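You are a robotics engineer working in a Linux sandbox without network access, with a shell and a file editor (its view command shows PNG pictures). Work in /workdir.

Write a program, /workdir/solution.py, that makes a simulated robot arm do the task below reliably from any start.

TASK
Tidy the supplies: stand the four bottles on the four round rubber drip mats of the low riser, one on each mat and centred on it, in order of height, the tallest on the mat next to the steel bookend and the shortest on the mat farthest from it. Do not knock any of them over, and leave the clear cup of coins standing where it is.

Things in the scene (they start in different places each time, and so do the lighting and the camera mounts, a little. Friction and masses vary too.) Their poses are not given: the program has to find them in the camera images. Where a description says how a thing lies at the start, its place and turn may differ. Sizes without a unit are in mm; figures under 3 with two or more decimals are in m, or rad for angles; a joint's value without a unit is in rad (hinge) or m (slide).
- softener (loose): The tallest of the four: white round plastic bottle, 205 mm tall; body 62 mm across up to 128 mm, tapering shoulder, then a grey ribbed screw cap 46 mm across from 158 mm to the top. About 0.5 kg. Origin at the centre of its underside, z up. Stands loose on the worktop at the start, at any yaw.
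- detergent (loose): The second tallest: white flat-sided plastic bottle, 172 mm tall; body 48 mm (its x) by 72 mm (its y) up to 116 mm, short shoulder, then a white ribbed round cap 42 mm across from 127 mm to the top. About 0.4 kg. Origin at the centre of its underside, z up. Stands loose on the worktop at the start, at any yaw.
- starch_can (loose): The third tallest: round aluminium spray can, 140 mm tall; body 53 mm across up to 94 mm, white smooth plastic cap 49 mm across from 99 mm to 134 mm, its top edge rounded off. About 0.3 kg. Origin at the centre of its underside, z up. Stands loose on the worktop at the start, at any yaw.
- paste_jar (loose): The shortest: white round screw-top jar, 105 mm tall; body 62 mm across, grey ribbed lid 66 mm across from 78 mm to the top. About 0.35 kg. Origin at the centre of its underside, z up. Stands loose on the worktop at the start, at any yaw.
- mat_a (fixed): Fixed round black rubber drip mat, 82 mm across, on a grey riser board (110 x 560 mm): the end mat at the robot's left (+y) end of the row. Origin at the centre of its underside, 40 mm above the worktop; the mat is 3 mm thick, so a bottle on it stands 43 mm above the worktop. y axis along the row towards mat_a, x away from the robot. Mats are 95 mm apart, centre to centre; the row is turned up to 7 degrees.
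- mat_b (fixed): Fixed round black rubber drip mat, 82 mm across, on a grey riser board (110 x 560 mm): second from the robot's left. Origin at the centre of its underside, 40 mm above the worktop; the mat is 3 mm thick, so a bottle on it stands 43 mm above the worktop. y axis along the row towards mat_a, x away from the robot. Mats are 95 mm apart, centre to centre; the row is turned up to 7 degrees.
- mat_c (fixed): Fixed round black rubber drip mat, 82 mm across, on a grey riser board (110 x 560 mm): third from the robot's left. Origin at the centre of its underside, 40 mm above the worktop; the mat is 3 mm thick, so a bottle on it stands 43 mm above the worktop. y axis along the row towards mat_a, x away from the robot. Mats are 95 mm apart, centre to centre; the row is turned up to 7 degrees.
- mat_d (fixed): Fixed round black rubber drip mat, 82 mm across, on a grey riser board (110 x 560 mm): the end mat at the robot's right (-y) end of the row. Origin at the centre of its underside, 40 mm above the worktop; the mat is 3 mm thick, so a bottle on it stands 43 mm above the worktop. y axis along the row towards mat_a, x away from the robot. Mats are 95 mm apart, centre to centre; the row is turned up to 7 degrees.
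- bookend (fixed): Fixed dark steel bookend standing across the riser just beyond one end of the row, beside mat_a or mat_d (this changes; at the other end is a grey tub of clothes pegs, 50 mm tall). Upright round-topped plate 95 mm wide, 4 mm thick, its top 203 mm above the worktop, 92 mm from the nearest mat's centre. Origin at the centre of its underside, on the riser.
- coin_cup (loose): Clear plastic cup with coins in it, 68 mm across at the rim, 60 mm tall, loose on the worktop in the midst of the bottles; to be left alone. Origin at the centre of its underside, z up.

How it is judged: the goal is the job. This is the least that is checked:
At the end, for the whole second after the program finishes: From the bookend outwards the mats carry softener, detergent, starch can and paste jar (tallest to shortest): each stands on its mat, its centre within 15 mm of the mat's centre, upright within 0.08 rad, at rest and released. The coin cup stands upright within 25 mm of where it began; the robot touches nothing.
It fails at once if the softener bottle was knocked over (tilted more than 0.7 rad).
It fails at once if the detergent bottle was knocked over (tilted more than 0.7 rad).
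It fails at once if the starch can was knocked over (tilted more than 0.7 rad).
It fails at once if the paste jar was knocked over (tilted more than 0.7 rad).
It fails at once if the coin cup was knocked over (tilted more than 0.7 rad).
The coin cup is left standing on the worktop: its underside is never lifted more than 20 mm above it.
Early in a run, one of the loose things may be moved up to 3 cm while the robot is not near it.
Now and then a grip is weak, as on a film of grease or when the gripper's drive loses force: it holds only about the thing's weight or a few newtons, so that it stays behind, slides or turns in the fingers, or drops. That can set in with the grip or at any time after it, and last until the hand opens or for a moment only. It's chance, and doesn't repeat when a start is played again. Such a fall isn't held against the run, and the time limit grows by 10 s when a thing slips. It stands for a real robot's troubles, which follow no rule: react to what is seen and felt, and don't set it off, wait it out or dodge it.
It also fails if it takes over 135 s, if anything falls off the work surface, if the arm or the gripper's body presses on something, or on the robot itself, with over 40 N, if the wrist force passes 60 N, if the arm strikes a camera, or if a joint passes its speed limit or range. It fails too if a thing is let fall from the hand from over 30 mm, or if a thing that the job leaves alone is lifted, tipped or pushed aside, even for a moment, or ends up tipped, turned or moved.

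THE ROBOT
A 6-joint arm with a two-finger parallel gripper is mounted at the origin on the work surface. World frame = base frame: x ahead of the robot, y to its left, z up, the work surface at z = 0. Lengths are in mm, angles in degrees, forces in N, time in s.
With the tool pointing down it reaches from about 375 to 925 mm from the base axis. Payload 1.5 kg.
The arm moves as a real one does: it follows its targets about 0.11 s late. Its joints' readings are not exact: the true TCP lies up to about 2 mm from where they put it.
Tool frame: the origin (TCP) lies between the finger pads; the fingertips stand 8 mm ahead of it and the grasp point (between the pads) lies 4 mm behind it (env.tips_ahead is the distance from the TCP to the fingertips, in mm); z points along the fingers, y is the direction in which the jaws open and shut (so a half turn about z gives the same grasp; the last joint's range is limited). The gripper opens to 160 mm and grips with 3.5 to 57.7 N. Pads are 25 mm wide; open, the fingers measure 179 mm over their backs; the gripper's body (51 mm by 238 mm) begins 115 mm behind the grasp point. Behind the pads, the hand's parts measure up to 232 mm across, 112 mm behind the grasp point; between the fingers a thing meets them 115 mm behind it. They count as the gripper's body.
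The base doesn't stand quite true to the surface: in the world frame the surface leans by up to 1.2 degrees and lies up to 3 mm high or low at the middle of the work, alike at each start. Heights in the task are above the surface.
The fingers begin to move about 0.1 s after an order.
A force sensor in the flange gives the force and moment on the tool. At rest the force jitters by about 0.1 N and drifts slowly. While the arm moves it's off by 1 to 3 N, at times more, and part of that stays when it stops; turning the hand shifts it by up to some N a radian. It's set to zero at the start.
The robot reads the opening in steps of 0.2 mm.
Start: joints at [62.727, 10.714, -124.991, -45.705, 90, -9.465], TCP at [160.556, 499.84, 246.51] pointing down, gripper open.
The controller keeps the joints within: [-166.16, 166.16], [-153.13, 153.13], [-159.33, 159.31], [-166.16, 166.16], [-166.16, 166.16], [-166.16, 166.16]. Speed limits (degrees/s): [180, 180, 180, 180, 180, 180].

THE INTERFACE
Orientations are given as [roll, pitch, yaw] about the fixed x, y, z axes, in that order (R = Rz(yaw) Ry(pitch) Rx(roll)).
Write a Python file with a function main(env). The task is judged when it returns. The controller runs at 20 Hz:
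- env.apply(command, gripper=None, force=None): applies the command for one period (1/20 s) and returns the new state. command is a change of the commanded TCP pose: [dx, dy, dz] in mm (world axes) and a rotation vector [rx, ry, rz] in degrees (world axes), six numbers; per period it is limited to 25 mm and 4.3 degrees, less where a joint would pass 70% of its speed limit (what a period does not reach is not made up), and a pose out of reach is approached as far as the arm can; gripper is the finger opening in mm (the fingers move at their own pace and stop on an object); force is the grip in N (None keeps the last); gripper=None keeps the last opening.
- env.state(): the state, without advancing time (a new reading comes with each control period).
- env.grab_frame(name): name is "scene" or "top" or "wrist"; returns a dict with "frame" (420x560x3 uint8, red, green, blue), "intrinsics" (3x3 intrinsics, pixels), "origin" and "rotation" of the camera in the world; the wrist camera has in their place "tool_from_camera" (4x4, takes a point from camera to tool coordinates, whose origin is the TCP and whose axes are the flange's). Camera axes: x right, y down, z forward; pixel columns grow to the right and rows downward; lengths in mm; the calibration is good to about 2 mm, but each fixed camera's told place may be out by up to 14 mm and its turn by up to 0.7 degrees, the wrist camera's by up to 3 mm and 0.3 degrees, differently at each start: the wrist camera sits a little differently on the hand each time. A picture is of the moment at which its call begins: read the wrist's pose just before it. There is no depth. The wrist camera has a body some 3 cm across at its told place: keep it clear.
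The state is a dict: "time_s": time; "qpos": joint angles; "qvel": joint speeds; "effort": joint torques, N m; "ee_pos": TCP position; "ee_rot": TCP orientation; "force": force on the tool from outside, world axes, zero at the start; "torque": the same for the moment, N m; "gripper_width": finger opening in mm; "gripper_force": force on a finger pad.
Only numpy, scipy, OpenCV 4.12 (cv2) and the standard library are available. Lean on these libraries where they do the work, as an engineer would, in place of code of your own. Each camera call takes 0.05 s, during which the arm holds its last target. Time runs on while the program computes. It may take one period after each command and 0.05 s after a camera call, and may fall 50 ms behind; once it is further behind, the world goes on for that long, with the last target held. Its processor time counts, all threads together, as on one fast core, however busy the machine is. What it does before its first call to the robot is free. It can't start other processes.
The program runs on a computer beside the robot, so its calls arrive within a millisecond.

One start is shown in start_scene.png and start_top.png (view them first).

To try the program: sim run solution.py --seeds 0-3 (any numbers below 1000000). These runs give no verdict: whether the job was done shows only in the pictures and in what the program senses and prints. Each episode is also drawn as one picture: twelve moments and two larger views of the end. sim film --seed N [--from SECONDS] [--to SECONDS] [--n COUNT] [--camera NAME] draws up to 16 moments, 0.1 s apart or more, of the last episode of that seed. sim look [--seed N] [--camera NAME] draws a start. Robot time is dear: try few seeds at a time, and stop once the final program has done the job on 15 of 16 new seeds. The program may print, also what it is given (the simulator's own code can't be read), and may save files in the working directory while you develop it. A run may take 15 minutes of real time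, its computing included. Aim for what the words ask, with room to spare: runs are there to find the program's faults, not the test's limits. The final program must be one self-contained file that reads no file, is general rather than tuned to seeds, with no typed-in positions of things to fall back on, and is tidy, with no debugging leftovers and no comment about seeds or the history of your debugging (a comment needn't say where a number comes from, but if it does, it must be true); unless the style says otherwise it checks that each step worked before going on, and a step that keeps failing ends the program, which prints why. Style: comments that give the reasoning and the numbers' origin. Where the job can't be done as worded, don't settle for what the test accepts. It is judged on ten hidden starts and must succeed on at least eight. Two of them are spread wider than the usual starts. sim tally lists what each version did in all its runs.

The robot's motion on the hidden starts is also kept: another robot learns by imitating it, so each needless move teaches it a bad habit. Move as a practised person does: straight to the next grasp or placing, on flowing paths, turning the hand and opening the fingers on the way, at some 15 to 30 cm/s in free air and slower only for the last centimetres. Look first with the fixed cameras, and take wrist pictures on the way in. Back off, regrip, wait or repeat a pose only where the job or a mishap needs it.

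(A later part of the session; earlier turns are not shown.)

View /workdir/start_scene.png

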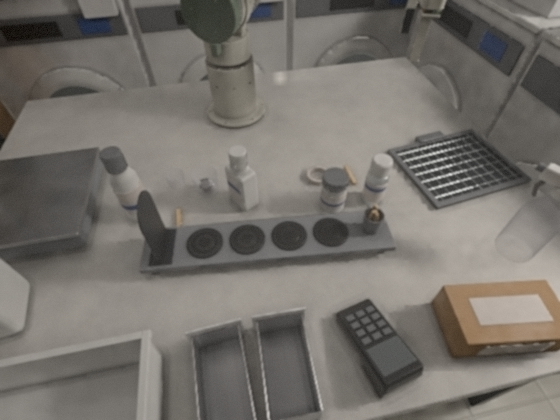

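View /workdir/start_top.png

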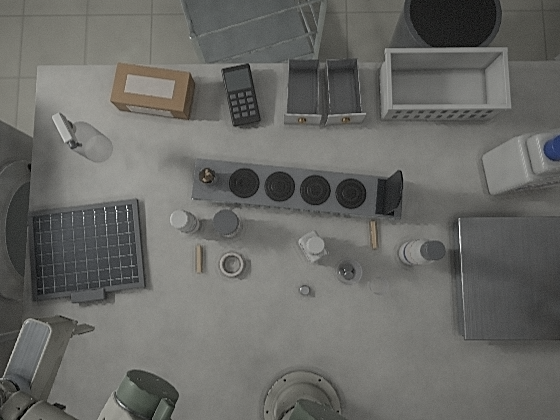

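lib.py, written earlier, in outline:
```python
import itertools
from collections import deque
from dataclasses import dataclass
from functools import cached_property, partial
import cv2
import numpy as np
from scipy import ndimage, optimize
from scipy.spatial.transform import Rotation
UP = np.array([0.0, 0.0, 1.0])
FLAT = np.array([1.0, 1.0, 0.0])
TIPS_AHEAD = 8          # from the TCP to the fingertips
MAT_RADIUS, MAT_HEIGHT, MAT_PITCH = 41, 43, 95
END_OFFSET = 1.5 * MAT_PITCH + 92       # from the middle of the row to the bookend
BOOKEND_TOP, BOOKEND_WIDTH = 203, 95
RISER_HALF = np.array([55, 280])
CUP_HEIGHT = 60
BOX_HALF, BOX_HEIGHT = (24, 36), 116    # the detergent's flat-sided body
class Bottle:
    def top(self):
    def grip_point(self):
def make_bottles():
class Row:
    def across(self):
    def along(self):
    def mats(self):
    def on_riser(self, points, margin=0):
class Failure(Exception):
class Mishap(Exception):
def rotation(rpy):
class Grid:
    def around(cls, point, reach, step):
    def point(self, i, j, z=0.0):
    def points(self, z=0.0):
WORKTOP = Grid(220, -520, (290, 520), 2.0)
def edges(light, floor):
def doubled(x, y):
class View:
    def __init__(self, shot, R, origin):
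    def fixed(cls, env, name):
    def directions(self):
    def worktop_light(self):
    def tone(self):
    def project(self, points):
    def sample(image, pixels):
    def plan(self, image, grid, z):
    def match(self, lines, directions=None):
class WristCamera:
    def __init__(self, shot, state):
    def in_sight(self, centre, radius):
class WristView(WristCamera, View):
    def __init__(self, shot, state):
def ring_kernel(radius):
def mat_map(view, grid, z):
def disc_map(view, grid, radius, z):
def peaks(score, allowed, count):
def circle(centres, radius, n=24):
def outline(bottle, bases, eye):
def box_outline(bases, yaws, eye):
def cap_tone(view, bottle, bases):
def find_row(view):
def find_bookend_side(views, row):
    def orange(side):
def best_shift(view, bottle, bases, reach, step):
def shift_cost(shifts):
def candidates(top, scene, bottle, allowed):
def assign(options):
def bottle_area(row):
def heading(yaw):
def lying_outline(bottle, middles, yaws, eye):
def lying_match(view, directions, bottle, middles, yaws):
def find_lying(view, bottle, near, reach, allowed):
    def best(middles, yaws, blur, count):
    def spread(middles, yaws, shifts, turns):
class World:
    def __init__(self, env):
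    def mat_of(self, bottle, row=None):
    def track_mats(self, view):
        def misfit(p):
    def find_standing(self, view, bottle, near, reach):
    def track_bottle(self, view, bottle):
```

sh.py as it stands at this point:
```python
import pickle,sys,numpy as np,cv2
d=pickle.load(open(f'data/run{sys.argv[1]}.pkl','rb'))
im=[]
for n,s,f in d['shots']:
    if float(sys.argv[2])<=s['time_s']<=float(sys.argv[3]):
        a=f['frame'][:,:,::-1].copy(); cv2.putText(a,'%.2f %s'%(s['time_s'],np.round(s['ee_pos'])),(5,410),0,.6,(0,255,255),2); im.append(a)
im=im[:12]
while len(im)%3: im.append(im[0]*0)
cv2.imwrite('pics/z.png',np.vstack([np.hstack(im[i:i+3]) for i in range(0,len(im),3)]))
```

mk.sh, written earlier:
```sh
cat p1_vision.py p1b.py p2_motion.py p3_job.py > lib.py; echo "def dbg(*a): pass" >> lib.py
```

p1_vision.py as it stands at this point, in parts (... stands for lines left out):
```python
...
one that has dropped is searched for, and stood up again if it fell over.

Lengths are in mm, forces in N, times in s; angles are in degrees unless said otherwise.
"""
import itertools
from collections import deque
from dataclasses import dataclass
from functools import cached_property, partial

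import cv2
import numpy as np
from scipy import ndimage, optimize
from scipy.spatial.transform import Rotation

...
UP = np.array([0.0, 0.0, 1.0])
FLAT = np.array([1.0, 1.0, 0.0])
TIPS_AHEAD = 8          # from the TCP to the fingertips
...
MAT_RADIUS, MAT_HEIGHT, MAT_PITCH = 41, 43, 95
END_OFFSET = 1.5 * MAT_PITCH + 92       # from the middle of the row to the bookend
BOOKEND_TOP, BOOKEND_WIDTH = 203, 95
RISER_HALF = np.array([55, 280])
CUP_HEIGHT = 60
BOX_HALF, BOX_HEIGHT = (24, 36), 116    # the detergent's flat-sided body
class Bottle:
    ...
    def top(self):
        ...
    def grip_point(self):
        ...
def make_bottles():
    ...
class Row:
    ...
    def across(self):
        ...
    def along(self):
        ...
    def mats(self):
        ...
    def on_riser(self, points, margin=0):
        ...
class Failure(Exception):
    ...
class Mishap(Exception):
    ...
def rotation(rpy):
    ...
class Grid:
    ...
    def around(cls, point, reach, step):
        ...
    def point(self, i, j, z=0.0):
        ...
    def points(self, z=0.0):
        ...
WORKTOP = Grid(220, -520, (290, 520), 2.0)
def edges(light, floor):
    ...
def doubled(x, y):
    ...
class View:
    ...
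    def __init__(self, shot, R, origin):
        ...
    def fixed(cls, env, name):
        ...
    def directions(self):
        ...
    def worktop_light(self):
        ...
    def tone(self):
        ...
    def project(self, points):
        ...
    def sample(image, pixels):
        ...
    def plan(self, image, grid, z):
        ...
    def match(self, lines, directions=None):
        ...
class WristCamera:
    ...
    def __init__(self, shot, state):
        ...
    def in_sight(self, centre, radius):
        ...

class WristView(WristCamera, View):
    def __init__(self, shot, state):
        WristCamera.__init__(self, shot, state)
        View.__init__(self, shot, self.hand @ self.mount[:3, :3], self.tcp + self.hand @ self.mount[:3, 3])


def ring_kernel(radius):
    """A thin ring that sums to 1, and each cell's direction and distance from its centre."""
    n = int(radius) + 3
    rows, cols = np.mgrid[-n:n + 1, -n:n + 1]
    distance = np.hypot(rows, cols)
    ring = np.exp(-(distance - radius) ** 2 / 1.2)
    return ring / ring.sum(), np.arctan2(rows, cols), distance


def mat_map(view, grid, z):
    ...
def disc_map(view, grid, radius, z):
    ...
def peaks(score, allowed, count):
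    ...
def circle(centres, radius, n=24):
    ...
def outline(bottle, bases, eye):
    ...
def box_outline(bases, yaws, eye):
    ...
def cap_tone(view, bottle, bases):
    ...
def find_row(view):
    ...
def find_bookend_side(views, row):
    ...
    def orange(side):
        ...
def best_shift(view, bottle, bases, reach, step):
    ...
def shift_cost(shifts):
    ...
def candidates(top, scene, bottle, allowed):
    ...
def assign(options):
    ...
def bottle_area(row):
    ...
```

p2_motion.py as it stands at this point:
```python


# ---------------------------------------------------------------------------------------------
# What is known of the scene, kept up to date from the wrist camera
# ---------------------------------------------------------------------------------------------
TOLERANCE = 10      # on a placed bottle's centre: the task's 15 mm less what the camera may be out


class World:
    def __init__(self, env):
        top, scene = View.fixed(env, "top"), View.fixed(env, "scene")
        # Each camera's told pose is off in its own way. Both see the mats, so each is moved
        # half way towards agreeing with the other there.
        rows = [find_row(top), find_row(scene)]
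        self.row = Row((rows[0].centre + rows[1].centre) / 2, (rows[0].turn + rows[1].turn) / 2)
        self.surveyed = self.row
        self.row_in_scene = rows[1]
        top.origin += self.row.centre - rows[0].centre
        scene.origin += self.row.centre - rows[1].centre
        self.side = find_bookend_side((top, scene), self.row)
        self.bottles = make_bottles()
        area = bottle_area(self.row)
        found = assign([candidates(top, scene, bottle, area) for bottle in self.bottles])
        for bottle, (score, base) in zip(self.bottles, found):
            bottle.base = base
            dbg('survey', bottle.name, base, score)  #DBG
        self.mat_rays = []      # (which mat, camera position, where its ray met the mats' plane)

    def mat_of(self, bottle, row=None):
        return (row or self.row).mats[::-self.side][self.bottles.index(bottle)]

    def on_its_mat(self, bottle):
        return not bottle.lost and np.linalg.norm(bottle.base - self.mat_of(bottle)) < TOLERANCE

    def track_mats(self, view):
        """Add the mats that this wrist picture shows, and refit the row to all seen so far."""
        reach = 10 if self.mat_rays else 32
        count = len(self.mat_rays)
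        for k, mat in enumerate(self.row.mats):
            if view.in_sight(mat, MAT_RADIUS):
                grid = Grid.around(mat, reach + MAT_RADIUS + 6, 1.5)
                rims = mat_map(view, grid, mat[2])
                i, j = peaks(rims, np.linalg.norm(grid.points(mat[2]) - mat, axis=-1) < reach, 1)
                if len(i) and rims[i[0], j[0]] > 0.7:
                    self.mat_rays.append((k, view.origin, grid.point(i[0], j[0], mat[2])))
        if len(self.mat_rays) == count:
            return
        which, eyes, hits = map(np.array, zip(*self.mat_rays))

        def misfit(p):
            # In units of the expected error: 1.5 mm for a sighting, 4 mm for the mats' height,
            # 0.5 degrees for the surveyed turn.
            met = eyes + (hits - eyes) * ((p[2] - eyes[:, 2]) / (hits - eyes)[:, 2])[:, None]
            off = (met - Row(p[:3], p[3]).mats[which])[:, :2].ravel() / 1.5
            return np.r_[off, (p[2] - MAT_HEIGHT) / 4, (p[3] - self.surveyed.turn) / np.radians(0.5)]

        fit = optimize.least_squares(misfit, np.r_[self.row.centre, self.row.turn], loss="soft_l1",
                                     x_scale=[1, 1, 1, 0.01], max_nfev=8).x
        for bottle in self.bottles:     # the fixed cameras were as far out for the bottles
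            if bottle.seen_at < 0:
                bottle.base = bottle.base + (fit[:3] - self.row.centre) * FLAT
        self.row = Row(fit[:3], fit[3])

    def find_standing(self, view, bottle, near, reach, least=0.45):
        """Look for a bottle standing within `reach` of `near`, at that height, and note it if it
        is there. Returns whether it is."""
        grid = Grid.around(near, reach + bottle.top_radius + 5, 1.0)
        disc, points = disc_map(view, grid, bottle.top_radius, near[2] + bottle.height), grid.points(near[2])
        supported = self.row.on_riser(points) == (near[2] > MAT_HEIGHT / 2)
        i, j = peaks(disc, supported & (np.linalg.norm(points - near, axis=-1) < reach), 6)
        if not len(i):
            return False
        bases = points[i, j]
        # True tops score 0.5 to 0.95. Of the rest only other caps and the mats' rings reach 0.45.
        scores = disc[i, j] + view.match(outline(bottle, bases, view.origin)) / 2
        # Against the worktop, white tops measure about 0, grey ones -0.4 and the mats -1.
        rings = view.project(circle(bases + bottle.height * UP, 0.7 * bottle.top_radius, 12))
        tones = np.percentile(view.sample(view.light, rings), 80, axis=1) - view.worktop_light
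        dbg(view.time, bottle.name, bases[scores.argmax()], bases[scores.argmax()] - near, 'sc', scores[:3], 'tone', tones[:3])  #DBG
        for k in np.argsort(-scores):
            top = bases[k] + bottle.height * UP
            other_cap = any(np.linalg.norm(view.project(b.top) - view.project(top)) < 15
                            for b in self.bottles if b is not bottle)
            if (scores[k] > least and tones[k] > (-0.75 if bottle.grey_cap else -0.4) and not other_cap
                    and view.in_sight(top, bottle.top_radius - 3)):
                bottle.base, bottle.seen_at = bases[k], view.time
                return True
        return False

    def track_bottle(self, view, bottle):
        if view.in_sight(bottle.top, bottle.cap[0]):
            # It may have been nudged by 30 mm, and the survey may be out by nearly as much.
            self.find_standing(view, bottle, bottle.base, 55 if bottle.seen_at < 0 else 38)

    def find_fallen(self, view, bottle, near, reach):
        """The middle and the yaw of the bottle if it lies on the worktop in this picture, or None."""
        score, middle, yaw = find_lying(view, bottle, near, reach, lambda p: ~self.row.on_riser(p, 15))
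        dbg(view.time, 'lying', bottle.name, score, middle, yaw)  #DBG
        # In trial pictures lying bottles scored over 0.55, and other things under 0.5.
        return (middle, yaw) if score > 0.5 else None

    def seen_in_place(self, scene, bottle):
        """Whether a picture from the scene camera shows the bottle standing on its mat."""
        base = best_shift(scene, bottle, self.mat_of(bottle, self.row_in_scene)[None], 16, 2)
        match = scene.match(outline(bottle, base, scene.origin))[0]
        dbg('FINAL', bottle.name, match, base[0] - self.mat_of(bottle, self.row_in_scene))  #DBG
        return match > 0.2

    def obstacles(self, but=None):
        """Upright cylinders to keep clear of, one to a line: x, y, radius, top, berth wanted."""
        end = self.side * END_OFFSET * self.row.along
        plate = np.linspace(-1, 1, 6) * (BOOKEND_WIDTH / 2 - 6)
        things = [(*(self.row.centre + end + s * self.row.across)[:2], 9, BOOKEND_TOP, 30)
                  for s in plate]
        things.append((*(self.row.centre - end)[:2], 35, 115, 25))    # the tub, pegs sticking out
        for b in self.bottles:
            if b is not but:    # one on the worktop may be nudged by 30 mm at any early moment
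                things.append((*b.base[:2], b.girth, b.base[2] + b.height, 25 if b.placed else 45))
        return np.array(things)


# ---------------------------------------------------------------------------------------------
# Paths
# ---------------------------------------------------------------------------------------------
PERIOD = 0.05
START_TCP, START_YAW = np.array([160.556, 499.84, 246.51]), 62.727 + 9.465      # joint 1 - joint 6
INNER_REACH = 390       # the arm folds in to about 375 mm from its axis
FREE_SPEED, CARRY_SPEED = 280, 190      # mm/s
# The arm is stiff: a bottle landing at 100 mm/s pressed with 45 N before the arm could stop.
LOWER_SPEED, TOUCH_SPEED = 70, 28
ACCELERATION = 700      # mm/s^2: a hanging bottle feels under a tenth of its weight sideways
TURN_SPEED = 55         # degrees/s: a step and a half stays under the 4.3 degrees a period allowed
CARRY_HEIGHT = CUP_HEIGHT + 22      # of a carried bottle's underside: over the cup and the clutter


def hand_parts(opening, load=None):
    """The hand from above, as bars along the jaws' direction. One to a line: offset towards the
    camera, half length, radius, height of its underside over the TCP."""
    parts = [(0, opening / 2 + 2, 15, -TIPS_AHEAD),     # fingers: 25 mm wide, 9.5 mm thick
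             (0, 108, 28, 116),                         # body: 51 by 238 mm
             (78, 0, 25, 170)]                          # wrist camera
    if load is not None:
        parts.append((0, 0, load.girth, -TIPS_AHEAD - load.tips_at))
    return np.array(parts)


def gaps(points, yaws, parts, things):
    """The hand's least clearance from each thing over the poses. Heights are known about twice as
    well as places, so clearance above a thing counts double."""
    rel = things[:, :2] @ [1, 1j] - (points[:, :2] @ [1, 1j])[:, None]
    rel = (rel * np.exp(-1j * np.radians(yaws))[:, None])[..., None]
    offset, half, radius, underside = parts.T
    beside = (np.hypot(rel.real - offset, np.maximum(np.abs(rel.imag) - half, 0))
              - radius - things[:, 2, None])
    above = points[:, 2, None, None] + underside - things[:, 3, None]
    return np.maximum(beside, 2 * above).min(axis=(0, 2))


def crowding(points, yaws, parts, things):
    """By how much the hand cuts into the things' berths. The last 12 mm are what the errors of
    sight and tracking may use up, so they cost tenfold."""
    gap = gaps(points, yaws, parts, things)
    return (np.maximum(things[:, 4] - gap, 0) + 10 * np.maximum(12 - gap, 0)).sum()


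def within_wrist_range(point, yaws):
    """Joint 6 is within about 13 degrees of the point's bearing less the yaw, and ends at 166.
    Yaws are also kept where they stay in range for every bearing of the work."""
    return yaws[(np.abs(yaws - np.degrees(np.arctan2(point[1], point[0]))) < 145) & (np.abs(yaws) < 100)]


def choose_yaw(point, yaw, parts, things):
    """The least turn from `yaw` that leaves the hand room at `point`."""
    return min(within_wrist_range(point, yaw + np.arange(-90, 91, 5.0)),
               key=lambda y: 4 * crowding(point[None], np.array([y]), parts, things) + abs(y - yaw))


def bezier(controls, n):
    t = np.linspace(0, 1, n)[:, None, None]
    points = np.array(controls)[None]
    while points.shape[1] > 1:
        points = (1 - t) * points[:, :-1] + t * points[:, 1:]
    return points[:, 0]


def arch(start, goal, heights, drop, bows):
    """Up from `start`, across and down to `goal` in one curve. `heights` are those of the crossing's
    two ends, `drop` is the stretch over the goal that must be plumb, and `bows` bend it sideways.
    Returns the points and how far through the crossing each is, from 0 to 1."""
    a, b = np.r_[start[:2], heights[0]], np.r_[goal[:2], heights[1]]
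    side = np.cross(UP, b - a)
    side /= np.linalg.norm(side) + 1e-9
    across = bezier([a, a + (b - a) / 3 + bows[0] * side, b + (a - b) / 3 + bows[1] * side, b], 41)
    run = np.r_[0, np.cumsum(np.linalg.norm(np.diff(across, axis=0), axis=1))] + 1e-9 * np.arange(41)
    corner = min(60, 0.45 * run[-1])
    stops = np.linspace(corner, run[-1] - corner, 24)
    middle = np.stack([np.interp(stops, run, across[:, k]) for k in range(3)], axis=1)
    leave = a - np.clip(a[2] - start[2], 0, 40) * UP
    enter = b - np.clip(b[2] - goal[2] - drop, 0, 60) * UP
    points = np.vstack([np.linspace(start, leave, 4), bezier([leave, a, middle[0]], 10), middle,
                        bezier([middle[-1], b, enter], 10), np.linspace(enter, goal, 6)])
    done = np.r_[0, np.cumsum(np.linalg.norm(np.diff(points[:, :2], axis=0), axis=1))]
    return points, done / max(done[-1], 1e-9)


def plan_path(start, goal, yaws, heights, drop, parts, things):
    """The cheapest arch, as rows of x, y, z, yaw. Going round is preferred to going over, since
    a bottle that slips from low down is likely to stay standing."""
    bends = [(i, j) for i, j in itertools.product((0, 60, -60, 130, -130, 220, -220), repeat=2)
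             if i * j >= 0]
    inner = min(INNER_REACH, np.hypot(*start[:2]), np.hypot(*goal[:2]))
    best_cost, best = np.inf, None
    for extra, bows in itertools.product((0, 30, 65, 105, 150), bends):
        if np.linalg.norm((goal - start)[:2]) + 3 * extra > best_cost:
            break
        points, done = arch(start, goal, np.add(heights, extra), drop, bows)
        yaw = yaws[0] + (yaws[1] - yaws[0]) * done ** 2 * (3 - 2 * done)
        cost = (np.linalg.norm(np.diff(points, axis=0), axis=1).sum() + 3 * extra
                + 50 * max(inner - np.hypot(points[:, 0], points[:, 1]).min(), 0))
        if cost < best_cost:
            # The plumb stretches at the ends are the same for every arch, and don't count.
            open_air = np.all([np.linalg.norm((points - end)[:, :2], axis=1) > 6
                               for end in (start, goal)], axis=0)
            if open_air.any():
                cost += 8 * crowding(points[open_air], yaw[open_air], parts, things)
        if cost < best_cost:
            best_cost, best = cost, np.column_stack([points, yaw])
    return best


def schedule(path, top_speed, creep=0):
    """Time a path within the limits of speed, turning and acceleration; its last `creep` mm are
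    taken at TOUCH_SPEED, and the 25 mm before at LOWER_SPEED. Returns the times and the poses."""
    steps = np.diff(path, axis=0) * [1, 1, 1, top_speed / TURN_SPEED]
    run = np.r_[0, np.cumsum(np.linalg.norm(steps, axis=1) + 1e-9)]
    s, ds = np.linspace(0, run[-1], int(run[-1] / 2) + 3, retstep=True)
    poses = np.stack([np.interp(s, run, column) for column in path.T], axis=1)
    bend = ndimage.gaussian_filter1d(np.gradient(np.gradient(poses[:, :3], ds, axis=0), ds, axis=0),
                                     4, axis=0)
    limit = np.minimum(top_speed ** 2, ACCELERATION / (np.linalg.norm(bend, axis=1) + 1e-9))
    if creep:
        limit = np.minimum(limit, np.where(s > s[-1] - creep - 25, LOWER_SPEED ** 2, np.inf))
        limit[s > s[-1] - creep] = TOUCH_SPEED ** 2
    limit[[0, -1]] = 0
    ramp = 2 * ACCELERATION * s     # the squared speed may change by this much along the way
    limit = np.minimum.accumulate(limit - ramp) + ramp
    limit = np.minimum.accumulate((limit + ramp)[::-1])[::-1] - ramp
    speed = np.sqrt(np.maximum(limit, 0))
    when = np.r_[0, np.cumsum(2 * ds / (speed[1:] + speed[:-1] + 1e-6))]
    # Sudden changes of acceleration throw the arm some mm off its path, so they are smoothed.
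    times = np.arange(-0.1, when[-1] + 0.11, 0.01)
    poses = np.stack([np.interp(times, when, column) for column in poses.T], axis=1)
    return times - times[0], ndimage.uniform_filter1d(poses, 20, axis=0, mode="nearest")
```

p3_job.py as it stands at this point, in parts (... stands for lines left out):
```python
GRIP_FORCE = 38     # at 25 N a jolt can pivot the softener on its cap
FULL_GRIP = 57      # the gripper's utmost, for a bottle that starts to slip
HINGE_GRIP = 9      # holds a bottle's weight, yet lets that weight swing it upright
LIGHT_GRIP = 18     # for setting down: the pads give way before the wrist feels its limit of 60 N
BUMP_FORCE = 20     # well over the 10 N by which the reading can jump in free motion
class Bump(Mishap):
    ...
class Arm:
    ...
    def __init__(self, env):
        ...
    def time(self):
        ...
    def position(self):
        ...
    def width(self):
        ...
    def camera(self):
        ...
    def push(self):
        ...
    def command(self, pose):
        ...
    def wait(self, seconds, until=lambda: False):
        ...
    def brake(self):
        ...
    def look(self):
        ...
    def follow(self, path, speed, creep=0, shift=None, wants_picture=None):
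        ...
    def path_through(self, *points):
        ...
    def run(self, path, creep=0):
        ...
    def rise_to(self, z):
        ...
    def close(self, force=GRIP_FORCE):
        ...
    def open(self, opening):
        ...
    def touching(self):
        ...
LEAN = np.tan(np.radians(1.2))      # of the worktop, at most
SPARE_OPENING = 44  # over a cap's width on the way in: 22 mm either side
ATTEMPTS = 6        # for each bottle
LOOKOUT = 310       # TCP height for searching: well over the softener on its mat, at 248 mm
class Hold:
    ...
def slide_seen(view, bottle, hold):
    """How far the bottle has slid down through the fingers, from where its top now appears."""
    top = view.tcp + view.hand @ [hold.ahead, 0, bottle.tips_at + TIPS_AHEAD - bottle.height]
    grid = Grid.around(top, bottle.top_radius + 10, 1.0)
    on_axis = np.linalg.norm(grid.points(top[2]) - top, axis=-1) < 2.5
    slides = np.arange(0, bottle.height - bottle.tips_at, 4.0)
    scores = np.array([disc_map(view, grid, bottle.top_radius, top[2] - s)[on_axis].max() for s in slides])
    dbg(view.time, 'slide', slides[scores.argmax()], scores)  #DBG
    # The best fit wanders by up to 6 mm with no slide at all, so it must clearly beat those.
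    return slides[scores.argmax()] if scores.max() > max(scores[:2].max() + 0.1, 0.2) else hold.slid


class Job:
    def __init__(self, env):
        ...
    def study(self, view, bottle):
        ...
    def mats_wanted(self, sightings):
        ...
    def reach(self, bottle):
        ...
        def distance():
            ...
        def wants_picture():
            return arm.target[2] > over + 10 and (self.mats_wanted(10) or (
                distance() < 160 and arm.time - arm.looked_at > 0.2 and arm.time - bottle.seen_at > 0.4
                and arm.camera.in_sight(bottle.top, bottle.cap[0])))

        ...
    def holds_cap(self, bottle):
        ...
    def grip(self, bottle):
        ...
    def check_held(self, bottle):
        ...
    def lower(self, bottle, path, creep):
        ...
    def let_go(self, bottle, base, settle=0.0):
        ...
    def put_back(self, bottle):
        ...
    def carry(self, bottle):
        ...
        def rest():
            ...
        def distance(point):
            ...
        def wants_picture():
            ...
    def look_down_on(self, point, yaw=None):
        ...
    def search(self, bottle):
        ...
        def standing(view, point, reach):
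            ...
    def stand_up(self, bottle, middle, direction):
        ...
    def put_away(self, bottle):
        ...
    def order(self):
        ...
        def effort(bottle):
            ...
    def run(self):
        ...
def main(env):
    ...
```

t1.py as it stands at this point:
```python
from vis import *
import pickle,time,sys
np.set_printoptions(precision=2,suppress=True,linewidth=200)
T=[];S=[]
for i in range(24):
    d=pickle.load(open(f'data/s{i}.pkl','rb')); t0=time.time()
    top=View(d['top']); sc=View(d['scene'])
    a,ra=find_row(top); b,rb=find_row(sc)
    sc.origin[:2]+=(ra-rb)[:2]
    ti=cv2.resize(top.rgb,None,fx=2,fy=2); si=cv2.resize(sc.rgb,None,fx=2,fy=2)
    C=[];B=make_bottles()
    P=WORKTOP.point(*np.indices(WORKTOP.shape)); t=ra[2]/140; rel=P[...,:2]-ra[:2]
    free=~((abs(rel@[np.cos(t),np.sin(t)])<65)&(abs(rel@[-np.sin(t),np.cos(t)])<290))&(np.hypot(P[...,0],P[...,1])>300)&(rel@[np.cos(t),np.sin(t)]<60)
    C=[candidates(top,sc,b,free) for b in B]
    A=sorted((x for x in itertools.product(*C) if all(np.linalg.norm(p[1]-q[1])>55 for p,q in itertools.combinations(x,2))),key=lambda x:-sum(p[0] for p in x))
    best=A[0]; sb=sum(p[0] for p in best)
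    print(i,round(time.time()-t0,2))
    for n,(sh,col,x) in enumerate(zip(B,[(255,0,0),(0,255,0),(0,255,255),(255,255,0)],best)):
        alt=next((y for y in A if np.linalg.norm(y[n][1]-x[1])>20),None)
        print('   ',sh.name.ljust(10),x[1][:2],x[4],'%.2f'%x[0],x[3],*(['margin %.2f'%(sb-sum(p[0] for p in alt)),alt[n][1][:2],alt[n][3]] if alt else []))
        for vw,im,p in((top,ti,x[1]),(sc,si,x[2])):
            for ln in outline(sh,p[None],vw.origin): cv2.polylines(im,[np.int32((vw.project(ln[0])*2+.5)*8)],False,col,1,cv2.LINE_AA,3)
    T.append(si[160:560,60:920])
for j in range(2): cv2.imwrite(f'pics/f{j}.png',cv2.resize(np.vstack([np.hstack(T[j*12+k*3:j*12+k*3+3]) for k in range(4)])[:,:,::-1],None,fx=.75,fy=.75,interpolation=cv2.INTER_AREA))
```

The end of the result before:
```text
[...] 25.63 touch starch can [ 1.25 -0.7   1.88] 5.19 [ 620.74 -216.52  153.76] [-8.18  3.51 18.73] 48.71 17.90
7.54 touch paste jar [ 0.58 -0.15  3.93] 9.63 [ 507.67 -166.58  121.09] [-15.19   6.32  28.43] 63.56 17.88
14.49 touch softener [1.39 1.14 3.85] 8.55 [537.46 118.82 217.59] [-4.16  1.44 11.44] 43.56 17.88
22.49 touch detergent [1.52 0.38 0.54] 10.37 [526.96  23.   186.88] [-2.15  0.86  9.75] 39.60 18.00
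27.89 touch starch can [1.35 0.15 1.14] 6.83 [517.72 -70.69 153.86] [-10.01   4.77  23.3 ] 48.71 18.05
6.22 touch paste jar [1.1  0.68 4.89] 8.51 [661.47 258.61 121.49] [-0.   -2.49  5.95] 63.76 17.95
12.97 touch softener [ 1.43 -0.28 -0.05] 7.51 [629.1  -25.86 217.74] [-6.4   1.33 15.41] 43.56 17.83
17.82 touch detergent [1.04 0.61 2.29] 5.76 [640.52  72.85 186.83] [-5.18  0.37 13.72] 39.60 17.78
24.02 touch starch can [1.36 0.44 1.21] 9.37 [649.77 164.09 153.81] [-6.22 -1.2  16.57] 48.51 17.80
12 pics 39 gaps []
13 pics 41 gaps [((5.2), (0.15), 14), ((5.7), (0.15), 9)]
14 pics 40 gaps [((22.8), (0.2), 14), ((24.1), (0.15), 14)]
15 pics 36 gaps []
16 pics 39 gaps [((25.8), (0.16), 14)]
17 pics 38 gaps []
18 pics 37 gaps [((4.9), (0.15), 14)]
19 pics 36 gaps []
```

```bash
cd /workdir; sh mk.sh; awk '$1>18.8 && $1<22' data/run14.txt; awk '$1>6.3 && $1<10' data/run16.txt; awk '$1<4.5' data/run18.txt; cat > prof.py <<'E'
from lib import *
import pickle,time,cProfile
d=pickle.load(open('data/run14.pkl','rb')); sh={n:f for n,s,f in d['shots'][:3]}
class E: grab_frame=staticmethod(lambda n:sh[n])
w=World(E); W=[(s,f) for n,s,f in d['shots'] if n=='wrist'][1:]
def T(name,f):
    r=[]
    for s,fr in W:
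        v=WristView(fr,s); t=time.perf_counter(); f(v); r.append(time.perf_counter()-t)
    print(name,np.round(np.percentile(r,[50,100])*1000,1))
T('view',lambda v:WristView(W[0][1],W[0][0]))
T('mats',w.track_mats)
for b in w.bottles:
    T('find '+b.name,lambda v:w.find_standing(v,b,v.tcp*FLAT,38)); T('slide',lambda v:slide_seen(v,b,Hold(1,0,0,0)))
E
python3 prof.py; python3 sh.py 14 18.8 22; ls -t pics | head -12
```

View /workdir/pics/z.png

```text
18.82 touch detergent [1.55 0.62 3.82] 7.32 [656.26   0.17 186.73] [-9.69  2.12 18.58] 39.60 18.08
19.02 detergent [655.3   -0.72  43.88] [-1. -1.  0.] sc [ 0.94  0.15 -0.16] tone [0.03 0.05 0.09]
19.02 PLACED detergent [-1. -1.  0.]
20.87 GATE 3.64 5.95
21.07 paste jar [427.   -81.66   0.  ] [ 0. -1.  0.] sc [ 0.88  0.15 -0.01] tone [-0.45 -0.26 -0.19]
21.87 paste jar [427.   -81.66   0.  ] [0. 0. 0.] sc [ 0.86 -0.06 -0.05] tone [-0.47 -0.18 -0.25]
6.38 touch starch can [1.3  1.61 3.48] 7.58 [654.48 124.67 153.29] [-7.98  0.56 16.05] 48.71 17.89
6.58 starch can [653.03 123.83  43.39] [-1.  0.  0.] sc [1.01 0.52 0.4 ] tone [0.07 0.16 0.13]
6.58 PLACED starch can [-1.  0.  0.]
8.08 softener [436.89 165.38   0.  ] [-21.  20.   0.] sc [0.7  0.28 0.12] tone [-0.37 -0.27 -0.02]
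8.08 GATE 29.75 0.00
8.33 softener [436.89 164.38   0.  ] [ 0. -1.  0.] sc [0.74 0.18 0.12] tone [-0.39 -0.27 -0.02]
9.38 softener [436.89 165.38   0.  ] [0. 1. 0.] sc [ 0.78  0.08 -0.08] tone [-0.43 -0.34 -0.37]
9.83 softener [436.89 165.38   0.  ] [0. 0. 0.] sc [ 0.63  0.14 -0.05] tone [-0.45 -0.28 -0.38]
9.83 gripped softener 43.36 37.99 0.58 62.19
2.79 paste jar [426. 138.   0.] [16. -2.  0.] sc [0.61 0.51 0.28] tone [-0.43 -0.42 -0.33]
3.54 paste jar [425. 139.   0.] [ 0. -7.  0.] sc [0.73 0.   0.02] tone [-0.43 -0.44 -0.43]
3.54 SHIFT [ 0.56 -6.83 -0.  ]
4.39 paste jar [426. 139.   0.] [1. 0. 0.] sc [0.69 0.12 0.02] tone [-0.44 -0.44 -0.43]
4.39 gripped paste jar 63.36 38.00 -0.03 72.19
view [0.8 1.2]
mats [14.6 32.7]
find softener [18.1 27.8]
slide [ 77.5 110.4]
find detergent [18.5 21.4]
slide [ 83.6 100.6]
find starch can [15.9 29.1]
slide [ 83.6 103.5]
find paste jar [21.  22.8]
slide [104.5 117.6]
z.png
film_55_19.png
film_55_18.png
film_55_17.png
film_55_16.png
film_55_15.png
film_55_14.png
film_55_13.png
film_55_12.png
film_47_11.png
film_47_10.png
film_47_9.png
```

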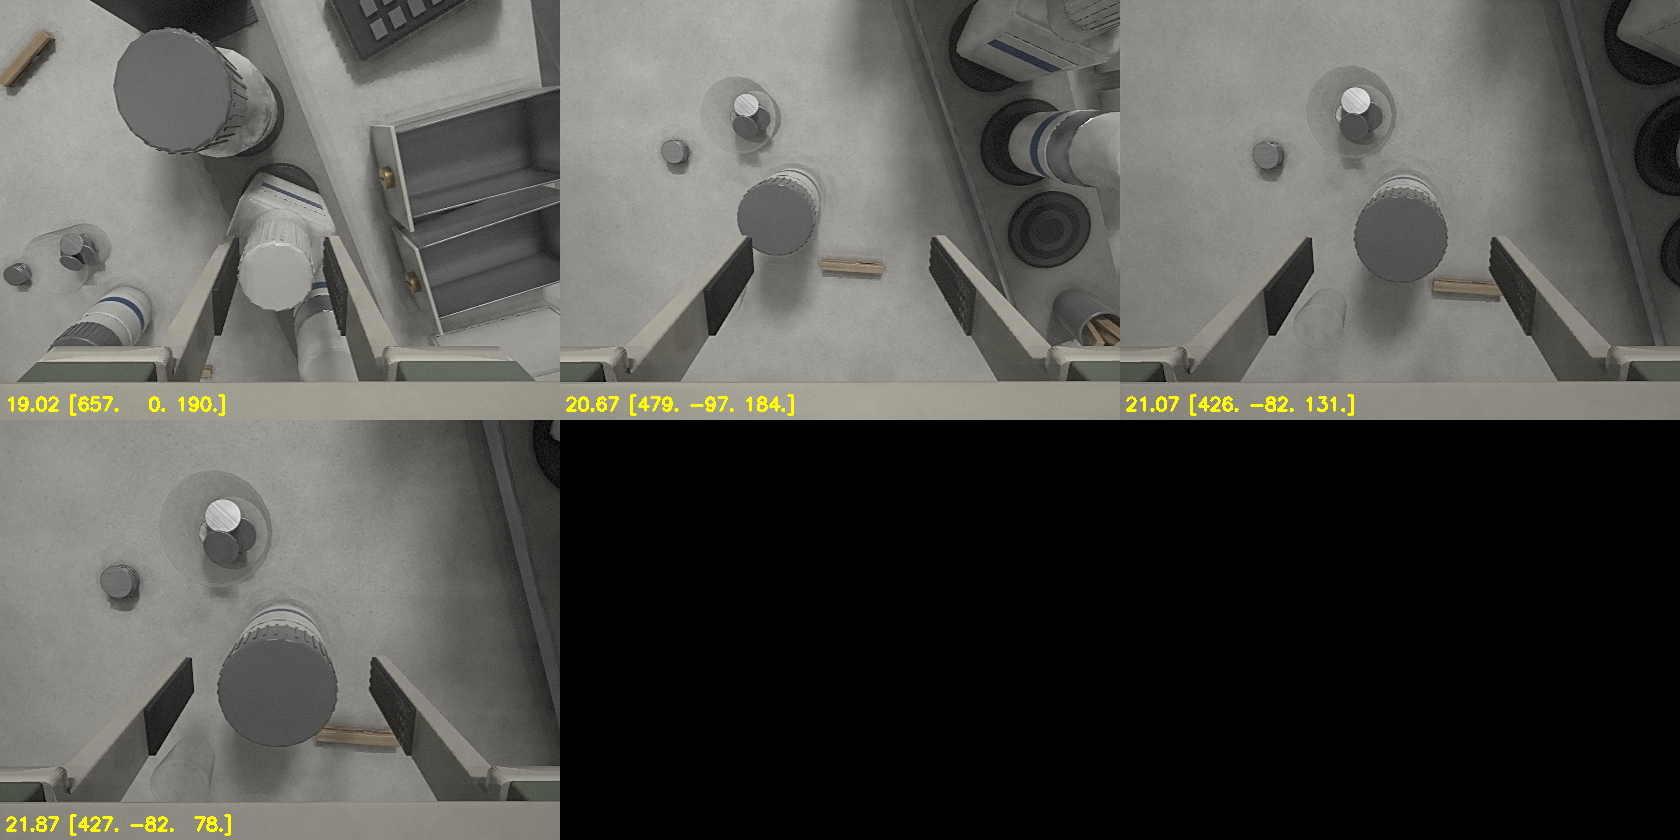

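```bash
cd /workdir; python3 - <<'E'
s=open('p1_vision.py').read()
a=s.index("def ring_kernel"); b=s.index("def peaks")
s=s[:a]+'''@cache
def ring_kernels(radius, harmonic):
    """A thin ring that sums to 1, times the cosine and the sine of `harmonic` times the direction
    from its centre; and a disc that stays 3 cells inside it."""
    n = int(radius) + 3
    rows, cols = np.mgrid[-n:n + 1, -n:n + 1]
    distance, angle = np.hypot(rows, cols), harmonic * np.arctan2(rows, cols)
    ring, disc = np.exp(-(distance - radius) ** 2 / 1.2), distance < radius - 3
    return np.float32([ring * np.cos(angle) / ring.sum(), ring * np.sin(angle) / ring.sum(), disc / disc.sum()])


def correlate(images, kernels):
    """The sum of the images, each correlated with its kernel; 0 where a kernel would overhang."""
    total = sum(cv2.matchTemplate(image, kernel, cv2.TM_CCORR) for image, kernel in zip(images, kernels))
    return np.pad(total, kernels.shape[1] // 2)


def mat_map(view, grid, z):
    """For each cell, the share of a mat's rim round it that is dark inside and light outside."""
    return correlate(edges(view.plan(view.light, grid, z), 0.01), ring_kernels(MAT_RADIUS / grid.step, 1))


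def disc_map(view, grid, radius, z):
    """For each cell, how like a cap's top it is: a round edge, of either sign, with a plain inside."""
    plan = view.plan(view.light, grid, z)
    # Only sharp detail counts against the inside: shading and smears on the lens are soft.
    fx, fy = edges(plan - cv2.GaussianBlur(plan, (0, 0), 2.5), 0.015)
    return correlate([*cv2.split(doubled(*edges(plan, 0.01))), -fx * fx - fy * fy],
                     ring_kernels(radius / grid.step, 2))


'''+s[b:]
s=s.replace("import cached_property, partial","import cache, cached_property, partial")
open('p1_vision.py','w').write(s)
s=open('p2_motion.py').read()
s=s.replace('''            if (scores[k] > least and tones[k] > (-0.75 if bottle.grey_cap else -0.4) and not other_cap
                    and view.in_sight(top, bottle.top_radius - 3)):
                bottle.base''','''            if scores[k] > least and tones[k] > (-0.75 if bottle.grey_cap else -0.4) and not other_cap:
                if not view.in_sight(top, bottle.top_radius - 4):   # half hidden, it fits askew
                    break
                bottle.base''')
s=s.replace('''        if view.in_sight(bottle.top, bottle.cap[0]):
''','''        if view.in_sight(bottle.top, bottle.top_radius - 4):
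''')
open('p2_motion.py','w').write(s)
s=open('p3_job.py').read()
s=s.replace("arm.time - arm.looked_at > 0.2 and arm.time - bottle.seen_at","arm.time - arm.looked_at > 0.12 and arm.time - bottle.seen_at")
s=s.replace("Grid.around(top, bottle.top_radius + 10, 1.0)","Grid.around(top, bottle.top_radius + 7, 1.0)")
open('p3_job.py','w').write(s)
E
sh mk.sh; python3 prof.py; cat > t6.py <<'E'
from lib import *
import pickle,time
for i in range(24):
    d=pickle.load(open(f'data/s{i}.pkl','rb'))
    class E: grab_frame=staticmethod(lambda n:d[n])
    t=time.time(); w=World(E); print(i,w.side,w.row.centre[:2],[b.base[:2].round().astype(int).tolist() for b in w.bottles],round(time.time()-t,2))
E
python3 t6.py
```

View /workdir/pics/film_55_18.png

```text
view [0.9 1.2]
mats [ 9.4 26.5]
find softener [ 7.2 10.1]
slide [46.9 61.8]
find detergent [5.4 9.5]
slide [42.5 48.8]
find starch can [5.5 8.3]
slide [43.3 47.6]
find paste jar [ 7.  10.4]
slide [55.7 60.3]
0 -1 [630.  24.] [[314, -328], [410, -116], [492, 214], [522, 94]] 0.37
1 -1 [615. 120.] [[500, -18], [440, 322], [490, 156], [554, -280]] 0.31
2 1 [619. -80.] [[496, 298], [476, -126], [498, 48], [390, -238]] 0.35
3 1 [661. -78.] [[390, 320], [494, -272], [540, -68], [478, 24]] 0.26
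4 -1 [ 579. -100.] [[394, -294], [440, -188], [464, 84], [466, 300]] 0.28
5 1 [652. -13.] [[328, -334], [458, -194], [500, 286], [510, 90]] 0.31
6 1 [649.   5.] [[484, 64], [528, 314], [570, -332], [388, -216]] 0.31
7 1 [574. -45.] [[508, 298], [418, -134], [466, 144], [348, -338]] 0.28
8 -1 [622. 103.] [[508, 82], [512, -192], [386, 260], [390, -250]] 0.25
9 -1 [661.  60.] [[486, -324], [362, 266], [558, -172], [524, 230]] 0.28
10 -1 [654. -76.] [[470, -306], [474, 264], [482, 66], [464, -154]] 0.24
11 -1 [635.  55.] [[494, 254], [498, -50], [472, 44], [530, -276]] 0.29
12 1 [647.  20.] [[370, 324], [520, 26], [380, -312], [444, -180]] 0.33
13 -1 [653.  70.] [[388, -204], [454, 322], [428, 8], [424, 228]] 0.3
14 1 [655. -37.] [[542, -218], [464, 96], [428, 336], [436, -78]] 0.28
15 -1 [636.  80.] [[398, -220], [512, -266], [484, 206], [426, 304]] 0.25
16 -1 [652.  75.] [[458, 144], [388, -262], [548, 314], [492, -86]] 0.3
17 1 [ 615. -165.] [[456, 64], [446, -68], [500, -182], [446, 212]] 0.33
18 1 [527. -17.] [[450, 366], [362, -266], [392, -180], [416, 146]] 0.24
19 -1 [643. 126.] [[548, -212], [528, 150], [488, -60], [396, 318]] 0.25
20 -1 [643.  63.] [[438, -104], [540, -268], [488, 240], [404, 344]] 0.25
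21 1 [615.  96.] [[534, -240], [430, 232], [404, -132], [332, 274]] 0.31
22 1 [653. -57.] [[498, -66], [500, 340], [392, 186], [450, -328]] 0.32
23 1 [646.  18.] [[544, 218], [482, 364], [486, -10], [520, -298]] 0.3
```

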